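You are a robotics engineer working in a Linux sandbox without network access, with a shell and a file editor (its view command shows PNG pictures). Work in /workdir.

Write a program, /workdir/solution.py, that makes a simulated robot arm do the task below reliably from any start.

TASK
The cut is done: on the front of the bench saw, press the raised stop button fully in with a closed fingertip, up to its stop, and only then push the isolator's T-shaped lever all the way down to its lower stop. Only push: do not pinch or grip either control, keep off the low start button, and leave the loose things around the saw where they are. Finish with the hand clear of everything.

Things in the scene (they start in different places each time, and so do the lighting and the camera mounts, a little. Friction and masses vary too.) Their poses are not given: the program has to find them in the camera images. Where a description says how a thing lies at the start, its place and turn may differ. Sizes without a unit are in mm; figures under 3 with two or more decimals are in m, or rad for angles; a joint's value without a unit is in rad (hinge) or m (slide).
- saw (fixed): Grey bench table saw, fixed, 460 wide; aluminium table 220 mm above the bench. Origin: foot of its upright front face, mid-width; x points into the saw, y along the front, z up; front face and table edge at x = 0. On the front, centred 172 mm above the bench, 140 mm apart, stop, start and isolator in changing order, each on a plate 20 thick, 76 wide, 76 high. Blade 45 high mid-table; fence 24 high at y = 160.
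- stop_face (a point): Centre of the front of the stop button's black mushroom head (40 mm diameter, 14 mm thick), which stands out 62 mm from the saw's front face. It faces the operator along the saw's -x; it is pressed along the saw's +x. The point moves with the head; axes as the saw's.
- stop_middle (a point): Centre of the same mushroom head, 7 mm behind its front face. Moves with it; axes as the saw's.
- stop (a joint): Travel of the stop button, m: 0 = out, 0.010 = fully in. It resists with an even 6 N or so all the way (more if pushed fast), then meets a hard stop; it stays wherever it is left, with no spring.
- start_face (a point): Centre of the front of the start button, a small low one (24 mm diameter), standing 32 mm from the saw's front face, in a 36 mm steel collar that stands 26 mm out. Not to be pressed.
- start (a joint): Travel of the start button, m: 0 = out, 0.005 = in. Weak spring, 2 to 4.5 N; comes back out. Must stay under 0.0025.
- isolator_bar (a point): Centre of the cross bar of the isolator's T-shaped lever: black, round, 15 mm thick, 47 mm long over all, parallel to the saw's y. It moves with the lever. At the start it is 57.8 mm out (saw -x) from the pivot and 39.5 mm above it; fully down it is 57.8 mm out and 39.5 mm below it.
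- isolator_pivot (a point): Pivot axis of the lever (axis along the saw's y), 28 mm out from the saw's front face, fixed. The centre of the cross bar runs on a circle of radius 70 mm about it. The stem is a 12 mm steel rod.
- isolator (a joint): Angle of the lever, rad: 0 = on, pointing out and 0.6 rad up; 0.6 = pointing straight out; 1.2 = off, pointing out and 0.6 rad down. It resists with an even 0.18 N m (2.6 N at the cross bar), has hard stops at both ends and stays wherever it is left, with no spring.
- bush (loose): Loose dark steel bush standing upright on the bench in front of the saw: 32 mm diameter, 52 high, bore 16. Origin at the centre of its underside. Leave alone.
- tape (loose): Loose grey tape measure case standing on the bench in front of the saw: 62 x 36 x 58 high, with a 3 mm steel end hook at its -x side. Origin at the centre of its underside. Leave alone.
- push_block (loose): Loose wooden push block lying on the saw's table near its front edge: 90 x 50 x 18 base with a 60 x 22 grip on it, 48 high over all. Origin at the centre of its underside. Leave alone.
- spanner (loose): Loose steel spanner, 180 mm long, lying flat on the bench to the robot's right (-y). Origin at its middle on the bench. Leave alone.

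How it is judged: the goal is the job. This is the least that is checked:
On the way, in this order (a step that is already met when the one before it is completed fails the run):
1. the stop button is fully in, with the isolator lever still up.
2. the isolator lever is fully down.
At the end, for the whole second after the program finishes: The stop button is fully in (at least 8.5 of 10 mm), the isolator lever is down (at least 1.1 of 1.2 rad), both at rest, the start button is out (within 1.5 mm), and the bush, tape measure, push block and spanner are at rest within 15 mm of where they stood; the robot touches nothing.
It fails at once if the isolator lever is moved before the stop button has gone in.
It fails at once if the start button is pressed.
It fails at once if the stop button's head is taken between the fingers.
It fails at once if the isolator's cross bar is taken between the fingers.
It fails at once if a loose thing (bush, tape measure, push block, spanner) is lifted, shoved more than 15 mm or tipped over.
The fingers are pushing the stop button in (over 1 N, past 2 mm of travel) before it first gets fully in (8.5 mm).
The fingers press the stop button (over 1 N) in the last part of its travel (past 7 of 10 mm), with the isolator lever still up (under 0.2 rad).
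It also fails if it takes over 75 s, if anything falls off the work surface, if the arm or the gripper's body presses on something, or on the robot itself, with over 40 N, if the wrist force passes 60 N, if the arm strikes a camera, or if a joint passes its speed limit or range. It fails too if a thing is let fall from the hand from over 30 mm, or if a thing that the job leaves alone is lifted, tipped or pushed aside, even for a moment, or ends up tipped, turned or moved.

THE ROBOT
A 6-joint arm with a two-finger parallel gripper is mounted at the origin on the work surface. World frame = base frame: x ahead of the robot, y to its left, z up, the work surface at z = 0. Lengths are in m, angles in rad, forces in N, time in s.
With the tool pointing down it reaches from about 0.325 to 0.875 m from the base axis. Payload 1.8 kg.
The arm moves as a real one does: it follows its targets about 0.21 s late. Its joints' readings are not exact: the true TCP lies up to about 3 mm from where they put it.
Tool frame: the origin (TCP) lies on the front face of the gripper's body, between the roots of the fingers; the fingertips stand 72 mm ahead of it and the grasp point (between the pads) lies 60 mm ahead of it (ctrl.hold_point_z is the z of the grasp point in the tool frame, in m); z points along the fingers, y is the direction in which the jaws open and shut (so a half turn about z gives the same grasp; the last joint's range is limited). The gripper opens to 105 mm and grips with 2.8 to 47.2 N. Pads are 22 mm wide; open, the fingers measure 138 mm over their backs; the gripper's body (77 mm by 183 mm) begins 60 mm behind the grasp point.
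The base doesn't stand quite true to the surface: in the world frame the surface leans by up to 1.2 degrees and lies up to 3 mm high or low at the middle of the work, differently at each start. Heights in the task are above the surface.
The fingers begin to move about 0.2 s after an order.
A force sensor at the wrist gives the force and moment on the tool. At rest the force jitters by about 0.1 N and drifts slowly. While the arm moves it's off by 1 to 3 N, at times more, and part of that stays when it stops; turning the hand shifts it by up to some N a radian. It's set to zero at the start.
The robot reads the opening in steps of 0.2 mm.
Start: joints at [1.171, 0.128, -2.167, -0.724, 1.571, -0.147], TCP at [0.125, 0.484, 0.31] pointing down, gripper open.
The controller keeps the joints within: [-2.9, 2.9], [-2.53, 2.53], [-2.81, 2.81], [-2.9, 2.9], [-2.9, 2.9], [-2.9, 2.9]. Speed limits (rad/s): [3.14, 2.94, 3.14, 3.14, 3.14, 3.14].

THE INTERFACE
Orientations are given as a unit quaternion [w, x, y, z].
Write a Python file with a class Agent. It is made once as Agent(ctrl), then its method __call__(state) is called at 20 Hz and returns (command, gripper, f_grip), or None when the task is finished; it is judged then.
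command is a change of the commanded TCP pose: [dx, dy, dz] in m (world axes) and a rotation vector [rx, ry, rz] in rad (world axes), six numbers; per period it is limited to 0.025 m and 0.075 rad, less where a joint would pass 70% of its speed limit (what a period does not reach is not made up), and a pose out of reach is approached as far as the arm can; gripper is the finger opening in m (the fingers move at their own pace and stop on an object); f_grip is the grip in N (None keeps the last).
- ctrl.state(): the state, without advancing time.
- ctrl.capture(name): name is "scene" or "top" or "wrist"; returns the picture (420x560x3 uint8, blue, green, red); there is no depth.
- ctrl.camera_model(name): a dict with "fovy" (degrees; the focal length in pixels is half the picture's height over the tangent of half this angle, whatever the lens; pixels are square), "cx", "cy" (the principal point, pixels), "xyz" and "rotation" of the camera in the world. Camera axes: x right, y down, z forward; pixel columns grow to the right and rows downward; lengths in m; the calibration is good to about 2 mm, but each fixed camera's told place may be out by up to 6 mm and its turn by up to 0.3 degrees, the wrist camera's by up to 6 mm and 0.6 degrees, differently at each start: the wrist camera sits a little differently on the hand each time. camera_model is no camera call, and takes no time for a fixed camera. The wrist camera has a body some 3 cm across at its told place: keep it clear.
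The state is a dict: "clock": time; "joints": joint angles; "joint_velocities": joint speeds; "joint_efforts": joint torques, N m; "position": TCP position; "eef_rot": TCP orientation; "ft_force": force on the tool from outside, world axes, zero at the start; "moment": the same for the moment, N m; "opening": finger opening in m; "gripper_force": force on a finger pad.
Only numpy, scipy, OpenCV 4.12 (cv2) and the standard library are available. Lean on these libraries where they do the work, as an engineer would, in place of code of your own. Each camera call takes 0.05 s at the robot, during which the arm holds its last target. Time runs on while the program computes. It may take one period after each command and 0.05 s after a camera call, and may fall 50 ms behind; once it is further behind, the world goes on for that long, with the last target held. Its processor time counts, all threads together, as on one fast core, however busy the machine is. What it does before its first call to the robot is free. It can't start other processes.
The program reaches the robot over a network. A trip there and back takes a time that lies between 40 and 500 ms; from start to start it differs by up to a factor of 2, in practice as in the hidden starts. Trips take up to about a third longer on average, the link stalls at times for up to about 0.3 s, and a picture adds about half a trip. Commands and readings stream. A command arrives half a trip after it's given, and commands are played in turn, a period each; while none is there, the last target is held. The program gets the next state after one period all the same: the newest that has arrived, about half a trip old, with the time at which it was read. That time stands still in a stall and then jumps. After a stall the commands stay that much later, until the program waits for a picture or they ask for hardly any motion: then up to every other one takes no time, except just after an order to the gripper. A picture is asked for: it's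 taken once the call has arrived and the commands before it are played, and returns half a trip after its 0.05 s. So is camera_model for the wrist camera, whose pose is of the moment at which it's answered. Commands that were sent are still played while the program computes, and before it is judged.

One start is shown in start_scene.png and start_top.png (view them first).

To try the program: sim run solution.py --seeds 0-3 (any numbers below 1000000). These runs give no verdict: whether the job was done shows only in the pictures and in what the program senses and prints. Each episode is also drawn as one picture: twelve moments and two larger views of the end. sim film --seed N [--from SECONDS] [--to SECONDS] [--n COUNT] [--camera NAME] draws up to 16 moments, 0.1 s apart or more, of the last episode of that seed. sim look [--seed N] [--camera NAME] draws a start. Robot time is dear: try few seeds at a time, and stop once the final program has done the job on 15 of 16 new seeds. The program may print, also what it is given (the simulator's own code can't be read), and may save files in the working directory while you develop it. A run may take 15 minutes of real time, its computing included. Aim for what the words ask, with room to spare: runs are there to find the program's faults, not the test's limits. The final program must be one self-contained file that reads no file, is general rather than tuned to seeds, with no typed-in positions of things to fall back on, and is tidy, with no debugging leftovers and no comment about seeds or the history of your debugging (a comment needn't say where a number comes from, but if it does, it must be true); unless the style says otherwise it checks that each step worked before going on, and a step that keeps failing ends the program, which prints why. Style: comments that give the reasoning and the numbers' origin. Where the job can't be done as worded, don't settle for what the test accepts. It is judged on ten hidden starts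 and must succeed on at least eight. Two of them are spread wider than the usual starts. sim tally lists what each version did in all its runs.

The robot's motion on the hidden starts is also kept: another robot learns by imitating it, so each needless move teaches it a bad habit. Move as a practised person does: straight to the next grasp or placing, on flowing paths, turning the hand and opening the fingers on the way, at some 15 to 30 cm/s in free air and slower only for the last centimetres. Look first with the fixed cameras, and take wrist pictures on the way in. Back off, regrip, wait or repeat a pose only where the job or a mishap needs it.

View /workdir/start_scene.png

View /workdir/start_top.png

```bash
cd /workdir; ls -la; sim --help; sim run --help; sim look --help; sim film --help; python3 -V; nproc
```

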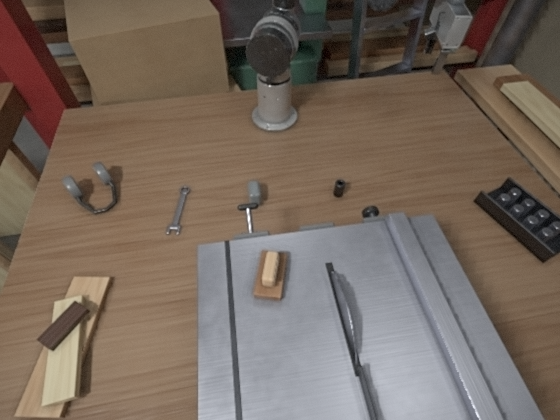

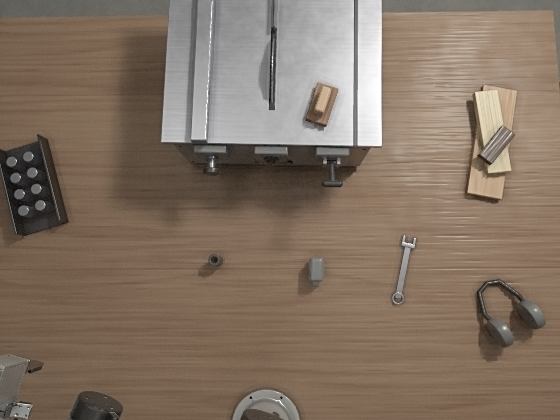

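```text
total 596
drwxr-xr-x  3 agent agent   4096 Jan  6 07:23 .
drwxr-xr-x 23 root  root    4096 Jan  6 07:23 ..
drwxr-xr-x  2 agent agent   4096 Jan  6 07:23 pics
-rw-r--r--  1 agent agent 310478 Jan  1  1970 start_scene.png
-rw-r--r--  1 agent agent 284590 Jan  1  1970 start_top.png
usage: sim [-h] {run,look,film,tally} ...

positional arguments:
  {run,look,film,tally}

options:
  -h, --help            show this help message and exit
usage: sim run [-h] [--seeds SEEDS] [--film] program

positional arguments:
  program

options:
  -h, --help     show this help message and exit
  --seeds SEEDS
  --film
usage: sim look [-h] [--seed SEED] [--camera CAMERA]

options:
  -h, --help       show this help message and exit
  --seed SEED
  --camera CAMERA
usage: sim film [-h] [--seed SEED] [--from START] [--to STOP] [--n N]
                [--camera CAMERA]

options:
  -h, --help       show this help message and exit
  --seed SEED
  --from START
  --to STOP
  --n N
  --camera CAMERA
Python 3.13.15
4
```

```bash
cd /workdir; cat > probe.py <<'E'
import numpy as np, cv2, pickle, time, os
class Agent:
    def __init__(s, ctrl):
        s.c=ctrl
        d={}
        st=ctrl.state(); print(st, ctrl.hold_point_z, [a for a in dir(ctrl) if not a.startswith('_')])
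        for n in ('top','scene','wrist'):
            d[n]=(ctrl.capture(n), ctrl.camera_model(n)); print(n,d[n][1], ctrl.state()['clock'])
        d['state']=st
        os.makedirs('data',exist_ok=True)
        k=len(os.listdir('data'))
        pickle.dump(d,open(f'data/p{k}.pkl','wb'))
    def __call__(s, st):
        return None
E
sim run probe.py --seeds 0-1; ls -R . ; sim look --seed 2 --camera top
```

```text
seed 0: ran (2.69 s)
  peaks (forces smoothed over 0.04 s; joint_speed as a share of its limit): {'wrist_N': 0.01, 'joint_speed': 0.0}
  printed:
    {'clock': 0.0, 'joints': array([ 1.17129275,  0.12881291, -2.16786884, -0.7237392 ,  1.57080404,
           -0.14672119]), 'joint_velocities': array([ 9.79705632e-04, -6.46981355e-04, -2.13642184e-03, -1.24790005e-03,
           -2.15971398e-03, -5.03212319e-05]), 'joint_efforts': array([ 2.92731163e-02, -2.57691150e+01,  1.25841617e+01, -3.34144114e+00,
           -2.00017146e-02,  2.65141549e-02]), 'position': array([0.1248859 , 0.48373165, 0.30908954]), 'eef_rot': array([ 5.22648247e-04,  7.90600235e-01,  6.12331705e-01, -9.37243512e-04]), 'ft_force': array([0., 0., 0.]), 'moment': array([-5.90618834e-05, -8.31019568e-04,  5.02692379e-04]), 'gripper_force': 0.0, 'opening': 0.105342} 0.06 ['Unreachable', 'camera_model', 'capture', 'hold_point_z', 'state']
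    top {'fovy': 45.73200838943812, 'cx': 281.44504273022943, 'cy': 206.6018637932576, 'xyz': array([ 0.3483705 , -0.08499863,  1.29039894]), 'rotation': array([ 0.06093956, -0.70187627,  0.70756945, -0.05478646])} 0.2583
    scene {'fovy': 65.51075194307343, 'cx': 279.8212293598523, 'cy': 209.1065274675453, 'xyz': array([ 1.01066325, -0.17227216,  0.80255556]), 'rotation': array([-0.25109323,  0.73373724,  0.60048635, -0.19493078])} 0.6667
    wrist {'fovy': 61.75126449398456, 'cx': 281.14471387454097, 'cy': 215.17578741502072, 'xyz': array([0.13558176, 0.56304691, 0.39163458]), 'rotation': array([ 0.14343364,  0.98166367, -0.12426365, -0.01793793])} 1.2583
seed 1: ran (2.26 s)
  peaks (forces smoothed over 0.04 s; joint_speed as a share of its limit): {'wrist_N': 0.02, 'joint_speed': 0.0}
  printed:
    {'clock': 0.0, 'joints': array([ 1.1713127 ,  0.12880633, -2.16789396, -0.72374871,  1.5708119 ,
           -0.14669528]), 'joint_velocities': array([-0.00053514,  0.00049336, -0.00163147,  0.00066736,  0.00241993,
            0.00156929]), 'joint_efforts': array([ -0.23359717, -25.29448158,  19.330745  ,  -3.34592922,
             0.04448153,   0.0615811 ]), 'position': array([0.12487215, 0.48372737, 0.30908358]), 'eef_rot': array([ 5.21452836e-04,  7.90602055e-01,  6.12329347e-01, -9.43089949e-04]), 'ft_force': array([0., 0., 0.]), 'moment': array([0.00963199, 0.00642096, 0.00362944]), 'gripper_force': 0.0, 'opening': 0.105342} 0.06 ['Unreachable', 'camera_model', 'capture', 'hold_point_z', 'state']
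    top {'fovy': 45.73200838943812, 'cx': 281.44504273022943, 'cy': 206.6018637932576, 'xyz': array([ 0.35212857, -0.05862409,  1.31187907]), 'rotation': array([ 0.05558268, -0.69780596,  0.71202802, -0.0547129 ])} 0.1917
    scene {'fovy': 65.51075194307343, 'cx': 279.8212293598523, 'cy': 209.1065274675453, 'xyz': array([ 1.02572871, -0.18391456,  0.75473057]), 'rotation': array([-0.27004564,  0.74581547,  0.57294927, -0.20630987])} 0.45
    wrist {'fovy': 61.75126449398456, 'cx': 281.14471387454097, 'cy': 215.17578741502072, 'xyz': array([0.13557564, 0.56304356, 0.39164877]), 'rotation': array([ 0.14343133,  0.98166467, -0.12425833, -0.01793893])} 0.8917
2 run
.:
data
pics
probe.py
start_scene.png
start_top.png

./data:
p0.pkl
p1.pkl

./pics:
picture: /workdir/pics/look_1.png
```

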